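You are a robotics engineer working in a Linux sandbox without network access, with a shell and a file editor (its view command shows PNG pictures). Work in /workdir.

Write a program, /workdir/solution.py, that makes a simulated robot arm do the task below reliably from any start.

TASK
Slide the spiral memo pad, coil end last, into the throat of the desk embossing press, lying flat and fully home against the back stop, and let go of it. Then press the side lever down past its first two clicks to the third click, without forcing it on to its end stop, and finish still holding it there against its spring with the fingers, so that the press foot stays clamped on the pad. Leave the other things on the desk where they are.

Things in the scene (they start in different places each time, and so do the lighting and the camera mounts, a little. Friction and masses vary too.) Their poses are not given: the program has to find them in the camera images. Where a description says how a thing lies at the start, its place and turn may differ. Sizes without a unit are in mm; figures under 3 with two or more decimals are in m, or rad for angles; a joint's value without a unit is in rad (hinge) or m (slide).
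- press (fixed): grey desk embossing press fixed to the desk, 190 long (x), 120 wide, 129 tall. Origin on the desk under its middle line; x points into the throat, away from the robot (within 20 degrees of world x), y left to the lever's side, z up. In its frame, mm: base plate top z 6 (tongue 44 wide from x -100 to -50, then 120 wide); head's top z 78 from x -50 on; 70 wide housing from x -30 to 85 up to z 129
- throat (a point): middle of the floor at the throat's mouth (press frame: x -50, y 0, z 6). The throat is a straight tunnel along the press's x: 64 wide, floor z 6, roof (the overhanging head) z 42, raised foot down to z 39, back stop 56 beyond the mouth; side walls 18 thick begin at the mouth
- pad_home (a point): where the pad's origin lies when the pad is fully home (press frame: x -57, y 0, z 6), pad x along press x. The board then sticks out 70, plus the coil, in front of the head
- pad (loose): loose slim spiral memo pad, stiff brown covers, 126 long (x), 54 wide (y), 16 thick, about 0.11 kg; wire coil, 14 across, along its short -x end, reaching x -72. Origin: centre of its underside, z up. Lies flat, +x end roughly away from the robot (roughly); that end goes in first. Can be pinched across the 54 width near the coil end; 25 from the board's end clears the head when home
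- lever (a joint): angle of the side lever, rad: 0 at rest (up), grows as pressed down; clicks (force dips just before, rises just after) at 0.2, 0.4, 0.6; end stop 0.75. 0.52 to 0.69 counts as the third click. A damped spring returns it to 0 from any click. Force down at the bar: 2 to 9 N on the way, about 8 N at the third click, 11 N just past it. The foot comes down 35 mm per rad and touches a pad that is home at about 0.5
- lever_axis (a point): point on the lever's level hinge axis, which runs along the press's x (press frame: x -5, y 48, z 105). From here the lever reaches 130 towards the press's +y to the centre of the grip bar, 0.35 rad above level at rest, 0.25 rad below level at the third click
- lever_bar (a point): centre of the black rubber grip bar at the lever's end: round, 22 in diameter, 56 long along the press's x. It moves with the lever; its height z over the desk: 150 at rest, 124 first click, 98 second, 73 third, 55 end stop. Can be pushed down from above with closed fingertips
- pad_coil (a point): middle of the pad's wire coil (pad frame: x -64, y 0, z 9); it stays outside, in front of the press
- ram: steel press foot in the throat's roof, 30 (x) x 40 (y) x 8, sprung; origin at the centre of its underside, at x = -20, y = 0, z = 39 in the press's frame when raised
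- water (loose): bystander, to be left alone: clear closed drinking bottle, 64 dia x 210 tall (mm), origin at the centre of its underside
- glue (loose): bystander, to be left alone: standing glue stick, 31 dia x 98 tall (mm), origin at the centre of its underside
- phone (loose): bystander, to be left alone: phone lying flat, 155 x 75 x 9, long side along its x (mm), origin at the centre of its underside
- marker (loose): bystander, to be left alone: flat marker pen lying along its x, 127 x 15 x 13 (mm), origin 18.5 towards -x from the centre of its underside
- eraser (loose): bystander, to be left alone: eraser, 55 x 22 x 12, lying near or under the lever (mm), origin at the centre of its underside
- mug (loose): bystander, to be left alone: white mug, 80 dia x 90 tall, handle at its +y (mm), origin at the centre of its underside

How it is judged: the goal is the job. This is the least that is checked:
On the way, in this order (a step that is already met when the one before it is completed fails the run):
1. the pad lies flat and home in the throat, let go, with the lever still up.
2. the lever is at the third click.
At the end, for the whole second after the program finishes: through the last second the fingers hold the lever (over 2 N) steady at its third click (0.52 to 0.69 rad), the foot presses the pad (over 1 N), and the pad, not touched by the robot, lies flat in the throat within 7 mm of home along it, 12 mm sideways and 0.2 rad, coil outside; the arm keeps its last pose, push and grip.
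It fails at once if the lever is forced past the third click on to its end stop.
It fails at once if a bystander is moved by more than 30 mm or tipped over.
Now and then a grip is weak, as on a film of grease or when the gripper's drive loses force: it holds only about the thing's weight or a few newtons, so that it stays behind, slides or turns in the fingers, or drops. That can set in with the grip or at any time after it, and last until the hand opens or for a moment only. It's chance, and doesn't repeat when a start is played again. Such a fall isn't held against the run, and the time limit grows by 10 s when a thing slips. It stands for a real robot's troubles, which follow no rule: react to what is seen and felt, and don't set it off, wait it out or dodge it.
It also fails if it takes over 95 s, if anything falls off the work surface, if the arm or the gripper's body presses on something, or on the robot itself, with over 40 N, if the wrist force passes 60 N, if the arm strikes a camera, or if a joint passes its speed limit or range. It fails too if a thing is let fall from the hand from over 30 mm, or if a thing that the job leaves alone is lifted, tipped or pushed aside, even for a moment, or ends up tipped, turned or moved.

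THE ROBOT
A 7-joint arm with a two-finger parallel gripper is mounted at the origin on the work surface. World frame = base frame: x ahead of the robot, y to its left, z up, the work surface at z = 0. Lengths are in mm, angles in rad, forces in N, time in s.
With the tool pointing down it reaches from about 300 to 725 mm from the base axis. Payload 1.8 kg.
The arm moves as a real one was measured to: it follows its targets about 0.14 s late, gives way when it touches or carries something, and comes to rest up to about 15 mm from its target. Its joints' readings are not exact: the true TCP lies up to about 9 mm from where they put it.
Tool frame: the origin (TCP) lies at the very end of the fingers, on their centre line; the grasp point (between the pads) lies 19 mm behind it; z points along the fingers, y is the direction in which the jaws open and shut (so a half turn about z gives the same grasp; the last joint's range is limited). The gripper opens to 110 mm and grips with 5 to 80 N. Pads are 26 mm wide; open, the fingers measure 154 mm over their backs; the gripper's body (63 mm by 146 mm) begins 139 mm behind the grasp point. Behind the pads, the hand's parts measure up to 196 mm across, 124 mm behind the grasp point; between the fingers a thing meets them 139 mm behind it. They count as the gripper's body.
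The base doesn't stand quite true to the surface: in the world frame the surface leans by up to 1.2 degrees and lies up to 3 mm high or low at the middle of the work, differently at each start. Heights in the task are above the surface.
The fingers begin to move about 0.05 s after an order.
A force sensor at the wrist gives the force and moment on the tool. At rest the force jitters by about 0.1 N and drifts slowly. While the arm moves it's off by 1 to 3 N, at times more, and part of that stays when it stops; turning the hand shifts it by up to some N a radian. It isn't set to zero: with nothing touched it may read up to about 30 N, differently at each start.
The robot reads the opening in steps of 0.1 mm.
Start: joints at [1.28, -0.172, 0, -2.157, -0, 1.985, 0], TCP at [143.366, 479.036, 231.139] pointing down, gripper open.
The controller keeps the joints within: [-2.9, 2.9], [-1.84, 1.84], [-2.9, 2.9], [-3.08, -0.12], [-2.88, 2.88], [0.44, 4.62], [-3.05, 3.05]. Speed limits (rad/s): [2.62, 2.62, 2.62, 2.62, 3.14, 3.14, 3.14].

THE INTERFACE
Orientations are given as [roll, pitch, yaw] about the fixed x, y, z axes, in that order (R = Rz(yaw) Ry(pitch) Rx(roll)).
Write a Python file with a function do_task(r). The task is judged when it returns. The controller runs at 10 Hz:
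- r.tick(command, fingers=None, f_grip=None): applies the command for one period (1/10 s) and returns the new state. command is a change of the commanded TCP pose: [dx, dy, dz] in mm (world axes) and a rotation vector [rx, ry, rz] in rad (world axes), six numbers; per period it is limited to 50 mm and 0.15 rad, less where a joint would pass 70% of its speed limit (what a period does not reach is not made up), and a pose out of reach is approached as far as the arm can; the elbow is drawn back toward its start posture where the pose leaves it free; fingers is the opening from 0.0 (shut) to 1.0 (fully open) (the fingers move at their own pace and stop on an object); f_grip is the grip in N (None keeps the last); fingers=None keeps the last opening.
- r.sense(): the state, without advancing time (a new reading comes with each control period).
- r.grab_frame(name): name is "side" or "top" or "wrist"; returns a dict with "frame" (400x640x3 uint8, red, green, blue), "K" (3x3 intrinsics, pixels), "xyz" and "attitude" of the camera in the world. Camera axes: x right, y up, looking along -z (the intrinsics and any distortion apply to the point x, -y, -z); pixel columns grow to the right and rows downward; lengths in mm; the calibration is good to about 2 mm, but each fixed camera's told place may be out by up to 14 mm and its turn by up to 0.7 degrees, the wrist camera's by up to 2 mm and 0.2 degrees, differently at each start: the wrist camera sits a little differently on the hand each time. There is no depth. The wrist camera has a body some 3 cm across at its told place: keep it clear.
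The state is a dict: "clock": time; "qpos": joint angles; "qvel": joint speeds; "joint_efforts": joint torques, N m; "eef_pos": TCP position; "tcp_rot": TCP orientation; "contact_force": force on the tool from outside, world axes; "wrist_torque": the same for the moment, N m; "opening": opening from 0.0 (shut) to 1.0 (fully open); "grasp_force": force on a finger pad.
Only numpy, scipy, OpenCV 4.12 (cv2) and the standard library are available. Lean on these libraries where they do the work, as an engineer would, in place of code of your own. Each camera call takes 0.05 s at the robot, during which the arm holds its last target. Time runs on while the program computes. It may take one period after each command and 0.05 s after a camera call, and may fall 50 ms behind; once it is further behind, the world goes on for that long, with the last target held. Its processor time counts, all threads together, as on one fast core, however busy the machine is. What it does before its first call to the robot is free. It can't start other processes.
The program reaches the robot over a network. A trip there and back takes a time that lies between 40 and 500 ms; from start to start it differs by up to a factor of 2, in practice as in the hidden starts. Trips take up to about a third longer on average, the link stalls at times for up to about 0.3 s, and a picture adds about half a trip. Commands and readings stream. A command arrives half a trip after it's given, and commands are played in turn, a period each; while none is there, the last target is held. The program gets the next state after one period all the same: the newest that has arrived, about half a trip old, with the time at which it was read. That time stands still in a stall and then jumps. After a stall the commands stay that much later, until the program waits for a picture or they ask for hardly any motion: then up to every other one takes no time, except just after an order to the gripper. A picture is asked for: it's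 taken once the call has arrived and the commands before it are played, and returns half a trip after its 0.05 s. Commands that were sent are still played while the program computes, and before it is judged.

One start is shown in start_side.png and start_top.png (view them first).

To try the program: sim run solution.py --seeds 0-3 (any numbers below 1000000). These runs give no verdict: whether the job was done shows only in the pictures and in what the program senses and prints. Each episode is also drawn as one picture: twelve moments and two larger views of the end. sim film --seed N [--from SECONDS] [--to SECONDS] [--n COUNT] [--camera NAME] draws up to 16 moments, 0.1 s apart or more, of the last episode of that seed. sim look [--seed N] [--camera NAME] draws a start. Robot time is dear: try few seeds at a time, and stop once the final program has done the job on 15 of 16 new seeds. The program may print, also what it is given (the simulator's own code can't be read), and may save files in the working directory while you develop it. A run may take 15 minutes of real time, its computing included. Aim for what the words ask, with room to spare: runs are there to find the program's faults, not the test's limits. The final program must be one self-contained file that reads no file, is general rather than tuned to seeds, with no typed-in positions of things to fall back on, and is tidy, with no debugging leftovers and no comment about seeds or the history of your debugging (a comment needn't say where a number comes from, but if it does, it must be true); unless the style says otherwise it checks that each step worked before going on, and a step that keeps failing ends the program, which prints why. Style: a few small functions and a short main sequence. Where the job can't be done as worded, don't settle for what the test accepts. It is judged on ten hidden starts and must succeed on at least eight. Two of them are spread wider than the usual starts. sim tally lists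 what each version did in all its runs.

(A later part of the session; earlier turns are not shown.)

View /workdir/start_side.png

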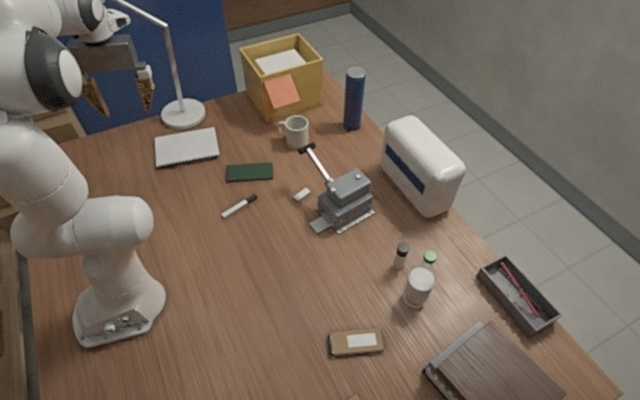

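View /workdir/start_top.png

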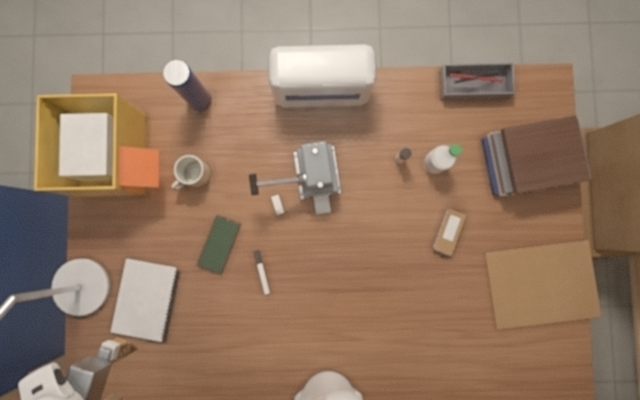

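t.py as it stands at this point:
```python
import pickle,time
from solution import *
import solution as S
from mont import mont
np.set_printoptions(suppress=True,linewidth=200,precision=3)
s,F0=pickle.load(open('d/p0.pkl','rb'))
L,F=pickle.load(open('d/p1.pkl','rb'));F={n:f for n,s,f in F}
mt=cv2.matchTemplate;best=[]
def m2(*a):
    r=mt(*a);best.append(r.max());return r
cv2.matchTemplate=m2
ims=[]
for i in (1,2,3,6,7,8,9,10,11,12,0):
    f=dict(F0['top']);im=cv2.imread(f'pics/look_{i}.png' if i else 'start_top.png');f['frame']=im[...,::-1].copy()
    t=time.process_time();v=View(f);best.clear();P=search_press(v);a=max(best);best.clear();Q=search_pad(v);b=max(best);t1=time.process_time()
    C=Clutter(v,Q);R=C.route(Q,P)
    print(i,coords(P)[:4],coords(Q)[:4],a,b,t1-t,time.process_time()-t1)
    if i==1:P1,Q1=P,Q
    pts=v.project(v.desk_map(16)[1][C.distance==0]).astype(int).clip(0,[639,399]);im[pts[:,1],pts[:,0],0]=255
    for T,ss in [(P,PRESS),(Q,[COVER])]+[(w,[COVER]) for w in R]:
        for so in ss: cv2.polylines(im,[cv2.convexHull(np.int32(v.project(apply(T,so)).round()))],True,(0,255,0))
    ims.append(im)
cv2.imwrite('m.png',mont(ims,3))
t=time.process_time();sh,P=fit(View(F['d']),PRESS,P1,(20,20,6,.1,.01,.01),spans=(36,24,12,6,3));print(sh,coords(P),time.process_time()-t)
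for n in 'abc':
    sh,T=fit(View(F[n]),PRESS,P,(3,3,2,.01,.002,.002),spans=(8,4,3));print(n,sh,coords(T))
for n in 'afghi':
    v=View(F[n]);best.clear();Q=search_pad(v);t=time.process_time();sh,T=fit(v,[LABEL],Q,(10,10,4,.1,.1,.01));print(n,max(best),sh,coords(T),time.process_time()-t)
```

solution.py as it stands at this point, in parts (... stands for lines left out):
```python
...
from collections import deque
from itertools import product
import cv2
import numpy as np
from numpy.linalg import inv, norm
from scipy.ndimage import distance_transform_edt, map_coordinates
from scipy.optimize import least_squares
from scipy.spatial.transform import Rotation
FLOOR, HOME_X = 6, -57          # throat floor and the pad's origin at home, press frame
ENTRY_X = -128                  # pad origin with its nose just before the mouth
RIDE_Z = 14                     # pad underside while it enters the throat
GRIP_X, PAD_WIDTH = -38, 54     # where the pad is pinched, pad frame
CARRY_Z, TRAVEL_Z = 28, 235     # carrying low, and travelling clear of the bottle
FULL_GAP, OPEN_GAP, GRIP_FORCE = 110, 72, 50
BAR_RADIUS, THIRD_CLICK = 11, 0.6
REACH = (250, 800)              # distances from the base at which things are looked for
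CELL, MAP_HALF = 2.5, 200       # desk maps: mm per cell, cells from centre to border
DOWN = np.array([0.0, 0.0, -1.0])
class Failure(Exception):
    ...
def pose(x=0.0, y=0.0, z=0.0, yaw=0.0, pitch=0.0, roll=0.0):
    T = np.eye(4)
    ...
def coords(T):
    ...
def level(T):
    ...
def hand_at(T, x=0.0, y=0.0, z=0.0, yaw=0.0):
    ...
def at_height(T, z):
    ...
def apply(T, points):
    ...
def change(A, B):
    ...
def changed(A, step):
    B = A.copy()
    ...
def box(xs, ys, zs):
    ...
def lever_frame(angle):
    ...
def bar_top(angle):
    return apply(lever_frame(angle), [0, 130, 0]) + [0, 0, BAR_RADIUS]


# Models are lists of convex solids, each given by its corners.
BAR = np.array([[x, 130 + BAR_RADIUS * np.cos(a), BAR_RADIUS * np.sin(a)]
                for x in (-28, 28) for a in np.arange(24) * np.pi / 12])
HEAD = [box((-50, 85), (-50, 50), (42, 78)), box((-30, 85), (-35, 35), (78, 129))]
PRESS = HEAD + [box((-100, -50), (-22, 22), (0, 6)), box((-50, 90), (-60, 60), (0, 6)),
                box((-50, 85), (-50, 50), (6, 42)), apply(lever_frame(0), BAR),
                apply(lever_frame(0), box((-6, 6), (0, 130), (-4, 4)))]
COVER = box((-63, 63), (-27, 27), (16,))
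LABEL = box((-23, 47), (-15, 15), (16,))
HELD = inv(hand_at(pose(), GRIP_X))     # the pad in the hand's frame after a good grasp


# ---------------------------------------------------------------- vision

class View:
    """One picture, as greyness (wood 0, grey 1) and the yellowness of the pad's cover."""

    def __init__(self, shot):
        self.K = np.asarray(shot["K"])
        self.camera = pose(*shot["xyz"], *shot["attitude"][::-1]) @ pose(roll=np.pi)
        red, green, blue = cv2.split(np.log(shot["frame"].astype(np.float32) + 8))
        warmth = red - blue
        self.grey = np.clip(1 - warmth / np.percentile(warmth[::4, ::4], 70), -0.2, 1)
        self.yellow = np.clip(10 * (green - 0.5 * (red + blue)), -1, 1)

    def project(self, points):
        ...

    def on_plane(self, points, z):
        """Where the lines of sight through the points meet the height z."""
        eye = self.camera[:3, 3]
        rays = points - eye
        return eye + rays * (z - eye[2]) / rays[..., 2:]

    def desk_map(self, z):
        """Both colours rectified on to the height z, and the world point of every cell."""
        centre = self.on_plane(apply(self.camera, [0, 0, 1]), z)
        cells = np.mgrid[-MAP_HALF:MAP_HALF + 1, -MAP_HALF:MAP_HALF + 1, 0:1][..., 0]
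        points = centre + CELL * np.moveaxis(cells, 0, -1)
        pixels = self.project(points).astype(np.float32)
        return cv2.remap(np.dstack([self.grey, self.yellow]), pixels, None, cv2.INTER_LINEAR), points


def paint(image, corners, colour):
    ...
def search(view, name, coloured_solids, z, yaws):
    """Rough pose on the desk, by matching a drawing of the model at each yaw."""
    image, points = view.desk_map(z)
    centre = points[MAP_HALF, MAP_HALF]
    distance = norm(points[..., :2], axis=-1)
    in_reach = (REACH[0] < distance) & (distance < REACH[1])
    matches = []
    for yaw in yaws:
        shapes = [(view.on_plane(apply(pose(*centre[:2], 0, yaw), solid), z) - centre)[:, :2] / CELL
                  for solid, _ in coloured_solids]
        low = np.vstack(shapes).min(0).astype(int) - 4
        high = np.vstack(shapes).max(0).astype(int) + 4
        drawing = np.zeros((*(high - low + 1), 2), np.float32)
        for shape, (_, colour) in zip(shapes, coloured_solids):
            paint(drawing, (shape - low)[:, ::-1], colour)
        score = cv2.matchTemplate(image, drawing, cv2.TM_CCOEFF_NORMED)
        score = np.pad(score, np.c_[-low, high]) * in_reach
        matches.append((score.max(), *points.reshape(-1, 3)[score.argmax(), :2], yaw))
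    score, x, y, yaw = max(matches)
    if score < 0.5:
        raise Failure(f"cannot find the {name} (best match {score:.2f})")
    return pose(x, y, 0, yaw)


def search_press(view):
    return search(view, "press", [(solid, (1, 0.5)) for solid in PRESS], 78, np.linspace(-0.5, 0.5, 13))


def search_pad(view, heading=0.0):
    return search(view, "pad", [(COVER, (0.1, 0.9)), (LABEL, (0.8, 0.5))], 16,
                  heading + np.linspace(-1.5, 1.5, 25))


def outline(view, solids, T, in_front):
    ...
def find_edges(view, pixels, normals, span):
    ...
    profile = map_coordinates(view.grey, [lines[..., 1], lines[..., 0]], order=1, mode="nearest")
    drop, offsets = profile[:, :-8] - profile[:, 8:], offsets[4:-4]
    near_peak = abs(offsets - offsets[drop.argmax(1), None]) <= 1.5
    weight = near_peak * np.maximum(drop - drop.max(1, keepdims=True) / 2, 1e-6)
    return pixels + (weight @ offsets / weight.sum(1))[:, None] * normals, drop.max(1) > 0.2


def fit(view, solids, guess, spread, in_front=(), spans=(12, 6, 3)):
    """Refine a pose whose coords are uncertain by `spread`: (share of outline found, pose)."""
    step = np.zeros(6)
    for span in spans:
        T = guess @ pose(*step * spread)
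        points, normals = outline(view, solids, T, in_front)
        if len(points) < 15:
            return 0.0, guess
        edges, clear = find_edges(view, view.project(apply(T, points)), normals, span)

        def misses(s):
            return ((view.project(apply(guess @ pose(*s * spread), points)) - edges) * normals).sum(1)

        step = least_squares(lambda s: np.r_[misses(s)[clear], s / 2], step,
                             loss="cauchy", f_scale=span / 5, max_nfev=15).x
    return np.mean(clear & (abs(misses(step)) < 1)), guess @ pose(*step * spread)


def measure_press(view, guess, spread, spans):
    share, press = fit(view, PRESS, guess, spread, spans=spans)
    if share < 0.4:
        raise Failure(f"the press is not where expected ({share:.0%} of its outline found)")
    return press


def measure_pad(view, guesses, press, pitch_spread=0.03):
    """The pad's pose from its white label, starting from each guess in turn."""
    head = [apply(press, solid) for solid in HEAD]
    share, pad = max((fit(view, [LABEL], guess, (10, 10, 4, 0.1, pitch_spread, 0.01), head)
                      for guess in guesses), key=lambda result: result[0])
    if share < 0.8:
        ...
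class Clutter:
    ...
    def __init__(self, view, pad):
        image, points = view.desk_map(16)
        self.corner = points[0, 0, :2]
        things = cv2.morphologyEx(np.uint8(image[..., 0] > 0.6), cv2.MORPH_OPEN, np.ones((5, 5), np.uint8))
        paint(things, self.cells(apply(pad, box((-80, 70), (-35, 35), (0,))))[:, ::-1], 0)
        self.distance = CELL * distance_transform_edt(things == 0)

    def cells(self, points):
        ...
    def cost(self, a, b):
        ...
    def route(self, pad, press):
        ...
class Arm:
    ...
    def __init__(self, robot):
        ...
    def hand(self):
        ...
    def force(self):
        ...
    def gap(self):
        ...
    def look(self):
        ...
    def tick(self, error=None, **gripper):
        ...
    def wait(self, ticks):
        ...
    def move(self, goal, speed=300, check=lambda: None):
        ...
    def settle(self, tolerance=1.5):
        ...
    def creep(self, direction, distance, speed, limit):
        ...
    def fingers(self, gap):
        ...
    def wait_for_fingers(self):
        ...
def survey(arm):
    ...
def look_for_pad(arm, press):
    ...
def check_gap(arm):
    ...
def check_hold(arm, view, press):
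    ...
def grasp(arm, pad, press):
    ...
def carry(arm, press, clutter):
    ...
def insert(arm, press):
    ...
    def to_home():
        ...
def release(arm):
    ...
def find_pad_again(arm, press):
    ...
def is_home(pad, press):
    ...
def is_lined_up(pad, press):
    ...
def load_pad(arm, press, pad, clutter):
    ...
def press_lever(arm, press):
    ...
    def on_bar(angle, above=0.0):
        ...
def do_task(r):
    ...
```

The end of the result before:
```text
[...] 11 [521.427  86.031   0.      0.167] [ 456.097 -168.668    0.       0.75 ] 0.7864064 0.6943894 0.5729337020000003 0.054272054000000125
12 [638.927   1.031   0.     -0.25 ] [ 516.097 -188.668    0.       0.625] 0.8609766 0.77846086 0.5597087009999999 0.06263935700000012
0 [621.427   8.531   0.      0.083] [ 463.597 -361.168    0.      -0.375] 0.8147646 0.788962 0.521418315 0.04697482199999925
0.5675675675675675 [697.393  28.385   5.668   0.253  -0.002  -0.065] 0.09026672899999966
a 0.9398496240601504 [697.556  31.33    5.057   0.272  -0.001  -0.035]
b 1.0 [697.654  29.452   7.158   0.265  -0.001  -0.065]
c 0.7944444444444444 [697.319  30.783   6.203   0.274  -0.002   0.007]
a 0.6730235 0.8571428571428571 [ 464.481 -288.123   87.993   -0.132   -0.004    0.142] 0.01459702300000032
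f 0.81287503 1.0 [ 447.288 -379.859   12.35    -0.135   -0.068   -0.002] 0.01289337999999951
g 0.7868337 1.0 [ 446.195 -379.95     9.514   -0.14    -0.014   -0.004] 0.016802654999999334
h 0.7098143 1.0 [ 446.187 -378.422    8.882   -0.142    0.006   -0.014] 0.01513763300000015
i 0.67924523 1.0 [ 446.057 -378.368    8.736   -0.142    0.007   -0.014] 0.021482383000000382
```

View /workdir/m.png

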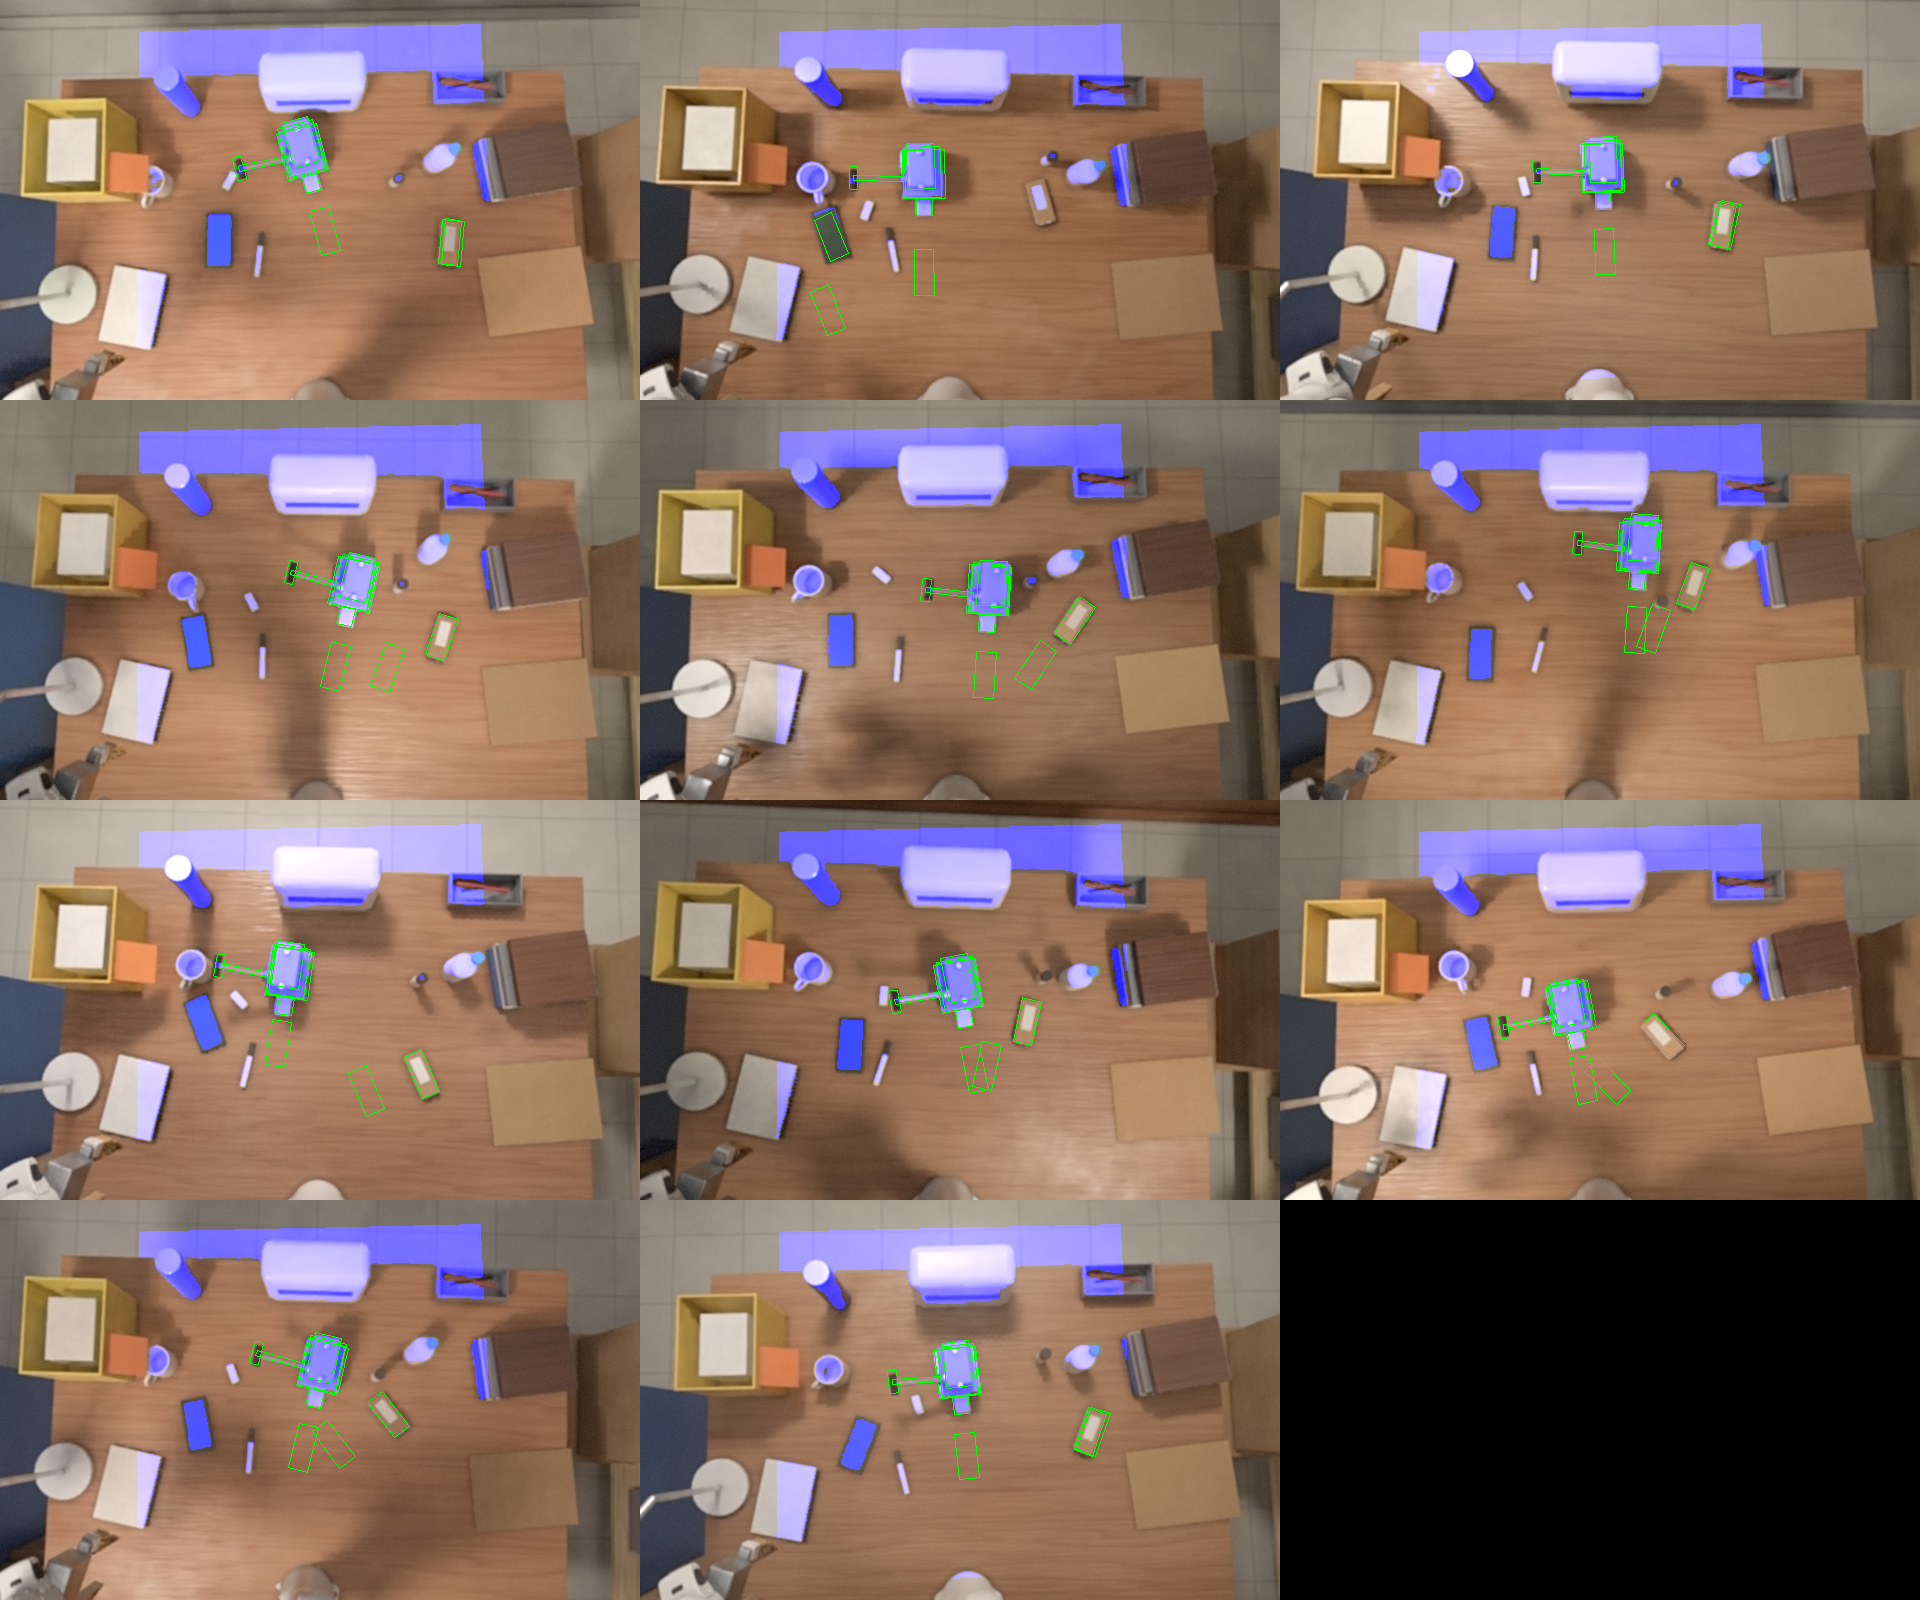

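```bash
cd /workdir; python3 - <<'E'
s=open('solution.py').read()
s=s.replace("""        self.yellow = np.clip(10 * (green - 0.5 * (red + blue)), -1, 1)
""","""        yellow = green - 0.4 * red - 0.6 * blue
        self.yellow = np.clip(15 * (yellow - np.median(yellow[self.grey < 0.3])), -1, 1) * (self.grey < 0.5)
        self.dark = red < np.median(red) - 0.65
""")
s=s.replace('''as greyness (wood 0, grey 1) and the yellowness of the pad's cover."""''','''as greyness (wood 0, grey 1), yellowness (wood 0, the pad's cover 1) and darkness."""''')
s=s.replace('''    def desk_map(self, z):
        """Both colours rectified''','''    def desk_map(self, image, z):
        """The image rectified''')
s=s.replace("cv2.remap(np.dstack([self.grey, self.yellow]), pixels","cv2.remap(image, pixels")
s=s.replace("view.desk_map(z)","view.desk_map(np.dstack([view.grey, 0.6 * view.yellow]), z)")
s=s.replace("(solid, (1, 0.5))","(solid, (1, 0))").replace("[(COVER, (0.1, 0.9)), (LABEL, (0.8, 0.5))]","[(COVER, (0.1, 0.5)), (LABEL, (0.8, 0))]")
s=s.replace("view.desk_map(16)","view.desk_map(np.maximum(view.grey, view.dark), 16)").replace("image[..., 0] > 0.6","image > 0.45")
a=s.index("def fit(");b=s.index("def measure_press")
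s=s[:a]+'''def fit(view, solids, guess, spread, in_front=(), spans=(12, 6, 3)):
    """Refine a pose whose coords are uncertain by `spread`: (share of outline found, pose).

    A seventh unknown takes up the fraction of a pixel by which blur swells the outline.
    """
    def placed(s):
        return guess @ pose(*s[:6] * spread)

    def misses(s):
        return ((view.project(apply(placed(s), points)) - edges) * normals).sum(1) + 0.2 * s[6]

    def residuals(s):
        miss = misses(s)[clear]
        return np.r_[miss / np.hypot(1, 3 * miss / span), s]

    unknowns = np.zeros(7)
    for span in spans:
        points, normals = outline(view, solids, placed(unknowns), in_front)
        if len(points) < 15:
            return 0.0, guess
        edges, clear = find_edges(view, view.project(apply(placed(unknowns), points)), normals, span)
        unknowns = least_squares(residuals, unknowns, max_nfev=15).x
    return np.mean(clear & (abs(misses(unknowns)) < 1)), placed(unknowns)


'''+s[b:]
open('solution.py','w').write(s)
t=open('t.py').read().replace("v.desk_map(16)","v.desk_map(v.grey,16)")
t+='''
def show(f,sol,T,k=3):
    v=View(f);im=cv2.resize(f['frame'][...,::-1],None,fx=k,fy=k,interpolation=cv2.INTER_CUBIC)
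    p,n=outline(v,sol,T,());q=v.project(apply(T,p));e,c=find_edges(v,q,n,3)
    for a in q: cv2.circle(im,tuple(np.int32((a+.5)*k)),1,(0,255,0),-1)
    for a in e[c]: cv2.circle(im,tuple(np.int32((a+.5)*k)),1,(255,0,0),-1)
    return im
cv2.imwrite('m2.png',show(F['d'],PRESS,P,5)[:900,500:2100])
'''
open('t.py','w').write(t)
E
python3 t.py
```

View /workdir/m.png

View /workdir/m2.png

```text
1 [683.927  48.531   0.      0.25 ] [ 433.597 -358.668    0.      -0.125] 0.8852108 0.809461 0.56013369 0.061142005
2 [618.927 108.531   0.      0.   ] [523.597 276.332   0.     -0.25 ] 0.84883046 0.63841957 0.521033313 0.06246646499999997
3 [633.927  -3.969   0.      0.   ] [ 483.597 -343.668    0.      -0.125] 0.89609003 0.69874805 0.535768333 0.06174774599999999
6 [586.427 -86.469   0.     -0.25 ] [ 448.597 -338.668    0.      -0.25 ] 0.88247794 0.78018594 0.5103941550000002 0.062323974999999976
7 [568.927 -76.469   0.     -0.083] [ 496.097 -318.668    0.      -0.625] 0.8833749 0.8116883 0.5277908120000001 0.059533802999999885
8 [ 686.427 -108.969    0.      -0.167] [ 598.597 -263.668    0.      -0.375] 0.80695134 0.7665708 0.5149530929999999 0.054613765000000036
9 [621.427  93.531   0.     -0.167] [ 346.097 -276.168    0.       0.375] 0.8401501 0.85498035 0.540845161 0.06525183100000032
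10 [583.927   6.031   0.      0.167] [ 496.097 -183.668    0.      -0.25 ] 0.89770025 0.78600323 0.530289636 0.06186796600000033
11 [523.927  86.031   0.      0.167] [ 458.597 -171.168    0.       0.75 ] 0.8674134 0.7106445 0.5626533760000001 0.060125333000000225
12 [638.927   1.031   0.     -0.25 ] [ 518.597 -188.668    0.       0.625] 0.9000701 0.77549577 0.5143637099999996 0.06539803099999997
0 [621.427   8.531   0.      0.083] [ 463.597 -363.668    0.      -0.375] 0.8375287 0.8163645 0.5334011900000002 0.05610299499999982
0.5385996409335727 [696.884  28.753   5.662   0.252   0.004  -0.049] 0.09471363599999982
a 0.9185185185185185 [697.122  31.019   6.962   0.263   0.005  -0.048]
b 1.0 [697.907  29.001   6.117   0.259   0.005  -0.049]
c 0.8105263157894737 [696.776  29.689   8.248   0.261   0.005  -0.048]
a 0.72774947 1.0 [ 445.709 -378.146    2.573   -0.133   -0.004   -0.004] 0.014979462999999527
f 0.8904521 1.0 [ 446.259 -380.199    6.557   -0.141   -0.007   -0.   ] 0.025873559999999074
g 0.8653571 1.0 [ 445.96  -379.997    7.957   -0.141    0.001   -0.001] 0.0183221979999999
h 0.79821086 1.0 [ 446.132 -379.066    7.958   -0.14     0.003   -0.006] 0.01571197400000024
i 0.8011061 1.0 [ 446.024 -378.953    7.946   -0.141    0.005   -0.007] 0.01659207500000015
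```

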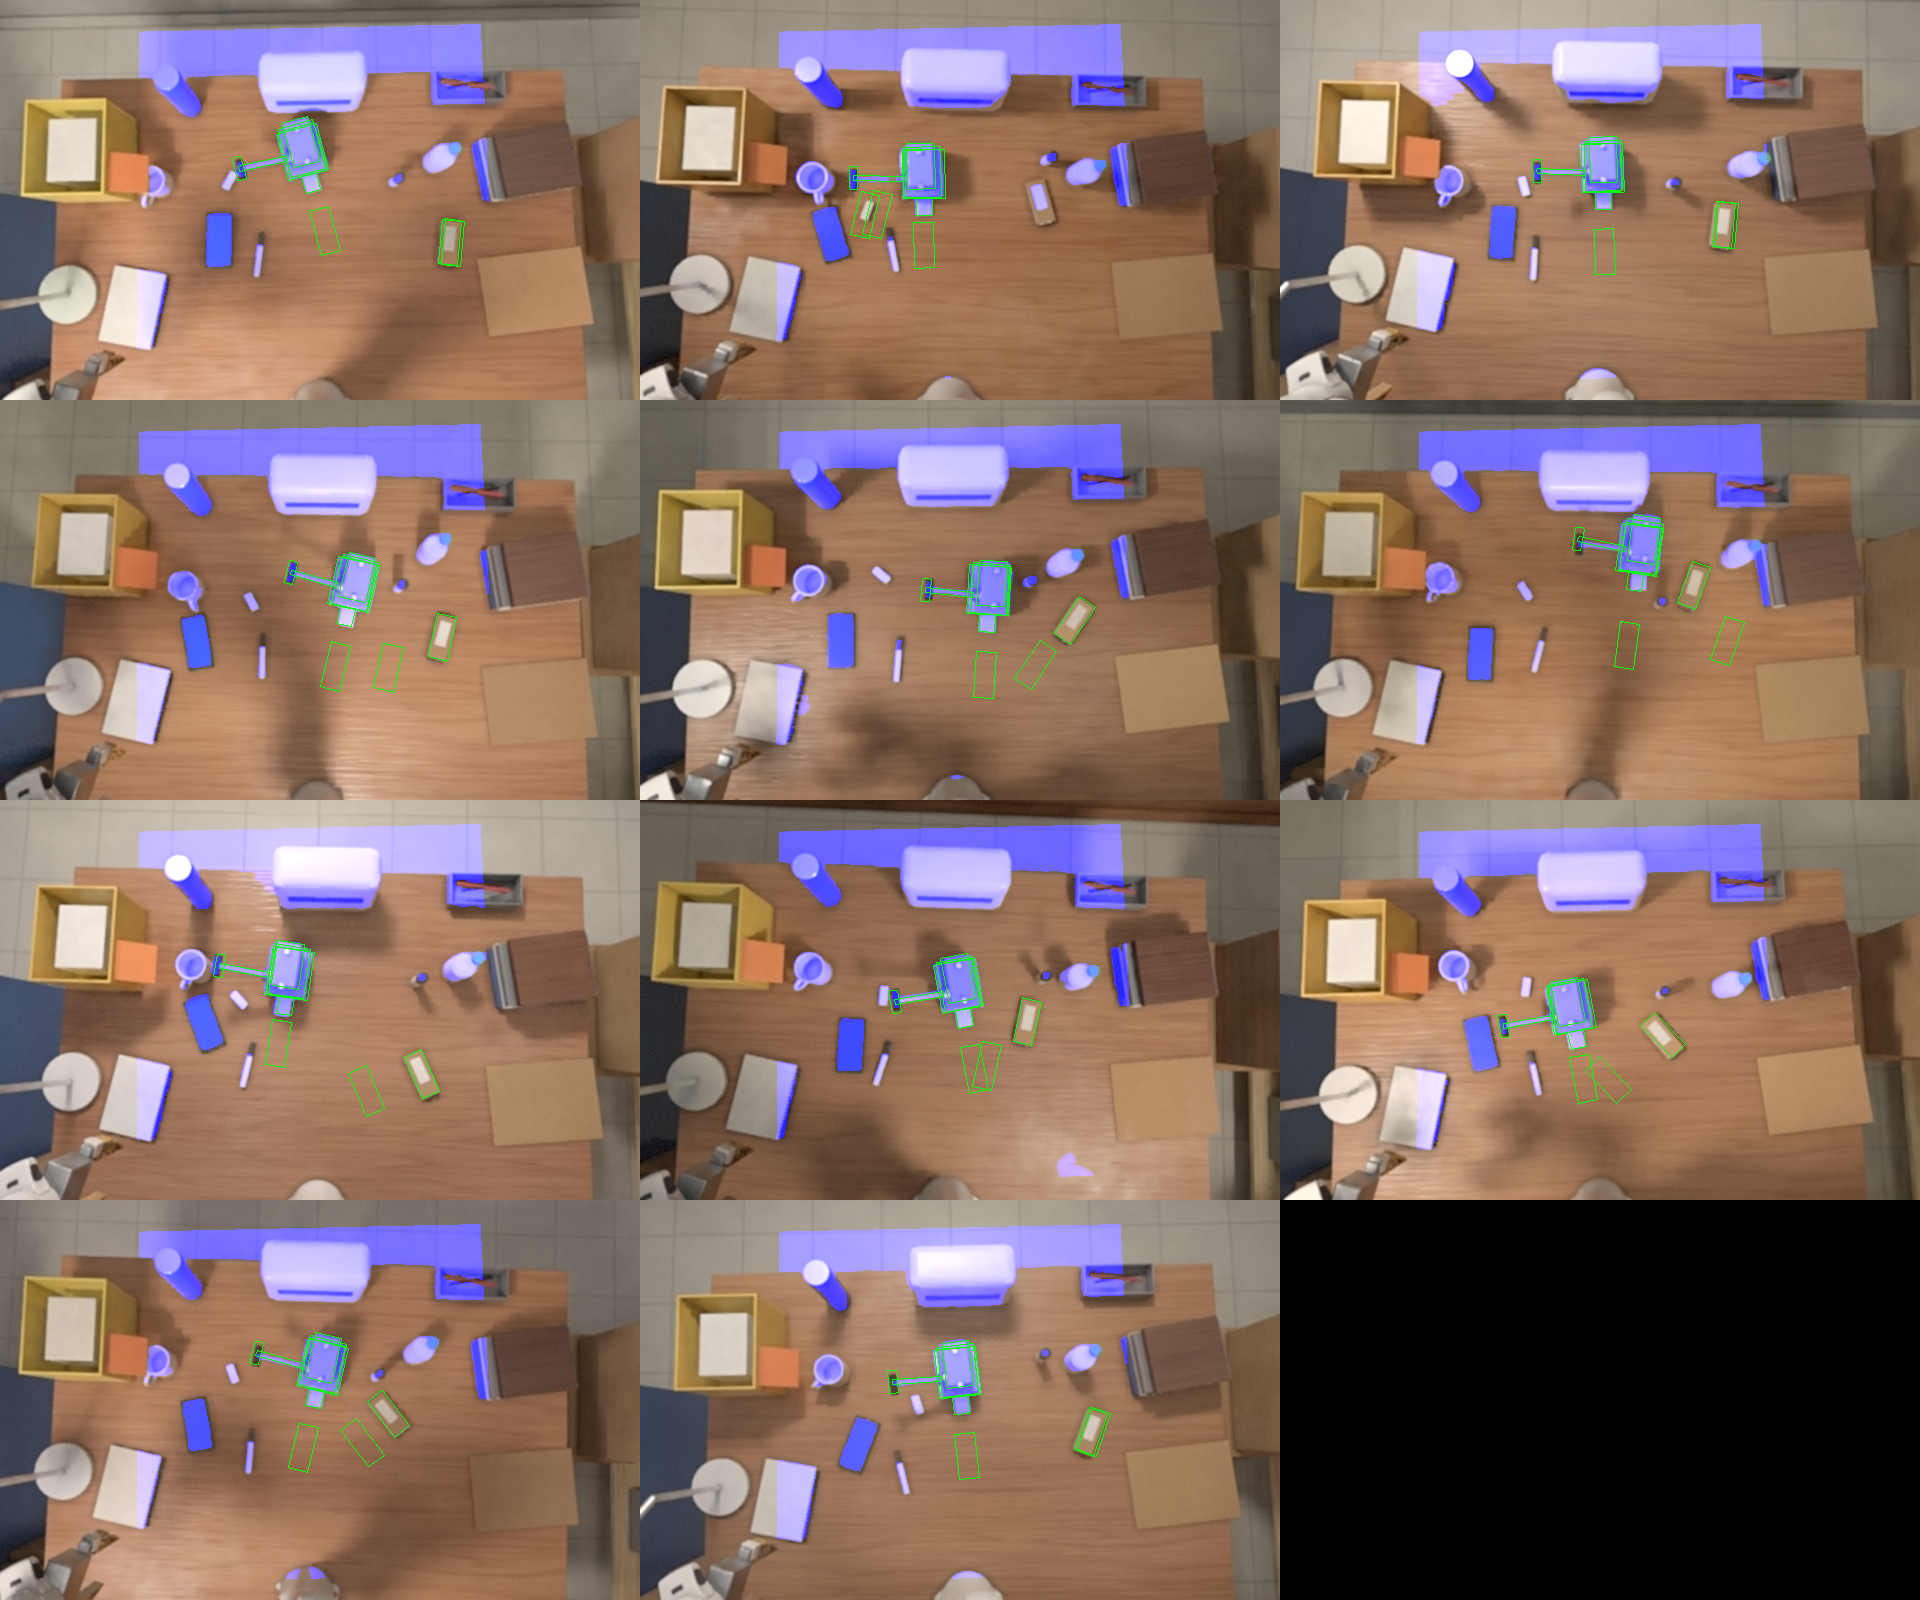

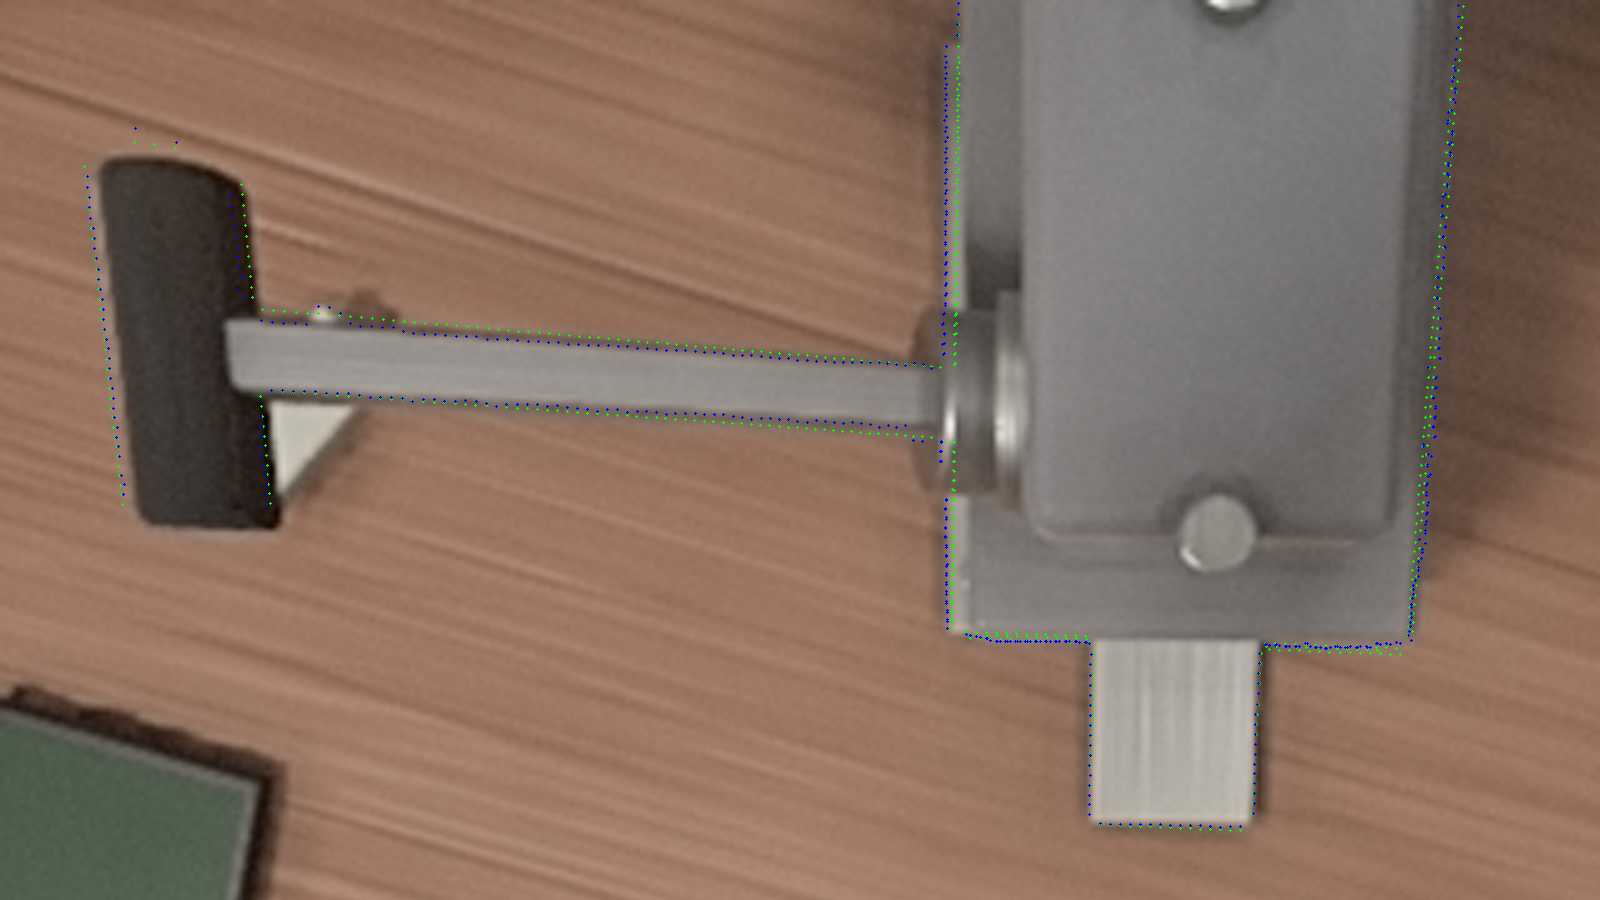

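```bash
cd /workdir; python3 - <<'E'
s=open('solution.py').read()
s=s.replace('''        red, green, blue = cv2.split(np.log(shot["frame"].astype(np.float32) + 8))
''','''        red, green, blue = cv2.split(shot["frame"].astype(np.float32) + 8)
        red, green, blue = np.log([defringe(red, green), green, defringe(blue, green)])
''')
s=s.replace('''class View:''','''def defringe(channel, green):
    """Rescale a colour channel about the picture's centre so that its edges meet the green ones."""
    def scaled(scale):
        centre = (green.shape[1] - 1) / 2, (green.shape[0] - 1) / 2
        return cv2.warpAffine(channel, cv2.getRotationMatrix2D(centre, 0, scale), green.shape[::-1],
                              borderMode=cv2.BORDER_REPLICATE)

    def edges(image):
        slopes = cv2.Sobel(image, cv2.CV_32F, 1, 0, ksize=5)
        return slopes / norm(slopes)

    target = edges(green)
    less, same, more = (np.sum(edges(scaled(s)) * target) for s in (0.997, 1, 1.003))
    return scaled(1 + 0.003 * np.clip((more - less) / max(4 * same - 2 * (more + less), 1e-6), -1.5, 1.5))


class View:''')
s=s.replace('''        for shape, (_, colour) in zip(shapes, coloured_solids):
            paint(drawing, (shape - low)[:, ::-1], colour)
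        score = cv2.matchTemplate(image, drawing, cv2.TM_CCOEFF_NORMED)
''','''        for shape, (_, colour) in zip(shapes, coloured_solids):
            paint(drawing, (shape - low)[:, ::-1], colour)
        mask = cv2.dilate(np.uint8(drawing.any(2)), np.ones((7, 7), np.uint8))
        drawing = cv2.blur(drawing, (3, 3))
        score = 1 - cv2.matchTemplate(image, drawing, cv2.TM_SQDIFF, mask=mask) / np.sum(drawing ** 2)
''')
s=s.replace("box((-6, 6), (0, 130)","box((-5, 5), (0, 130)")
open('solution.py','w').write(s)
t=open('t.py').read()
t=t.replace("""def m2(*a):
    r=mt(*a);best.append(r.max());return r""","""left=[]
def m2(*a,**k):
    r=mt(*a,**k);q=1-r/np.sum(a[1]**2);best.append(q.max());left.append(q[:,200:].max());return r""").replace("Q=search_pad(v);b=max(best)","left.clear();Q=search_pad(v);b=np.array([max(best),max(left)]+[map_coordinates(ch,v.project(apply(Q,[p])).T[::-1])[0] for p in ([12,0,16],[-42,0,16]) for ch in (v.grey,v.yellow)])")
t+="t=time.process_time();View(F['d']);print(time.process_time()-t)\n"
open('t.py','w').write(t)
E
python3 t.py
```

View /workdir/m2.png

```text
1 [683.927  48.531   0.      0.25 ] [ 433.597 -358.668    0.      -0.125] 0.9114562 [0.773 0.327 0.805 0.    0.047 0.668] 0.891367639 0.05593222500000006
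Traceback (most recent call last):
  File "/workdir/t.py", line 16, in <module>
    t=time.process_time();v=View(f);best.clear();P=search_press(v);a=max(best);best.clear();left.clear();Q=search_pad(v);b=np.array([max(best),max(left)]+[map_coordinates(ch,v.project(apply(Q,[p])).T[::-1])[0] for p in ([12,0,16],[-42,0,16]) for ch in (v.grey,v.yellow)]);t1=time.process_time()
                                                                                                           ~~~~~~~~~~^^^
  File "/workdir/solution.py", line 186, in search_pad
    return search(view, "pad", [(COVER, (0.1, 0.5)), (LABEL, (0.8, 0))], 16,
  File "/workdir/solution.py", line 177, in search
    raise Failure(f"cannot find the {name} (best match {score:.2f})")
solution.Failure: cannot find the pad (best match 0.45)
```

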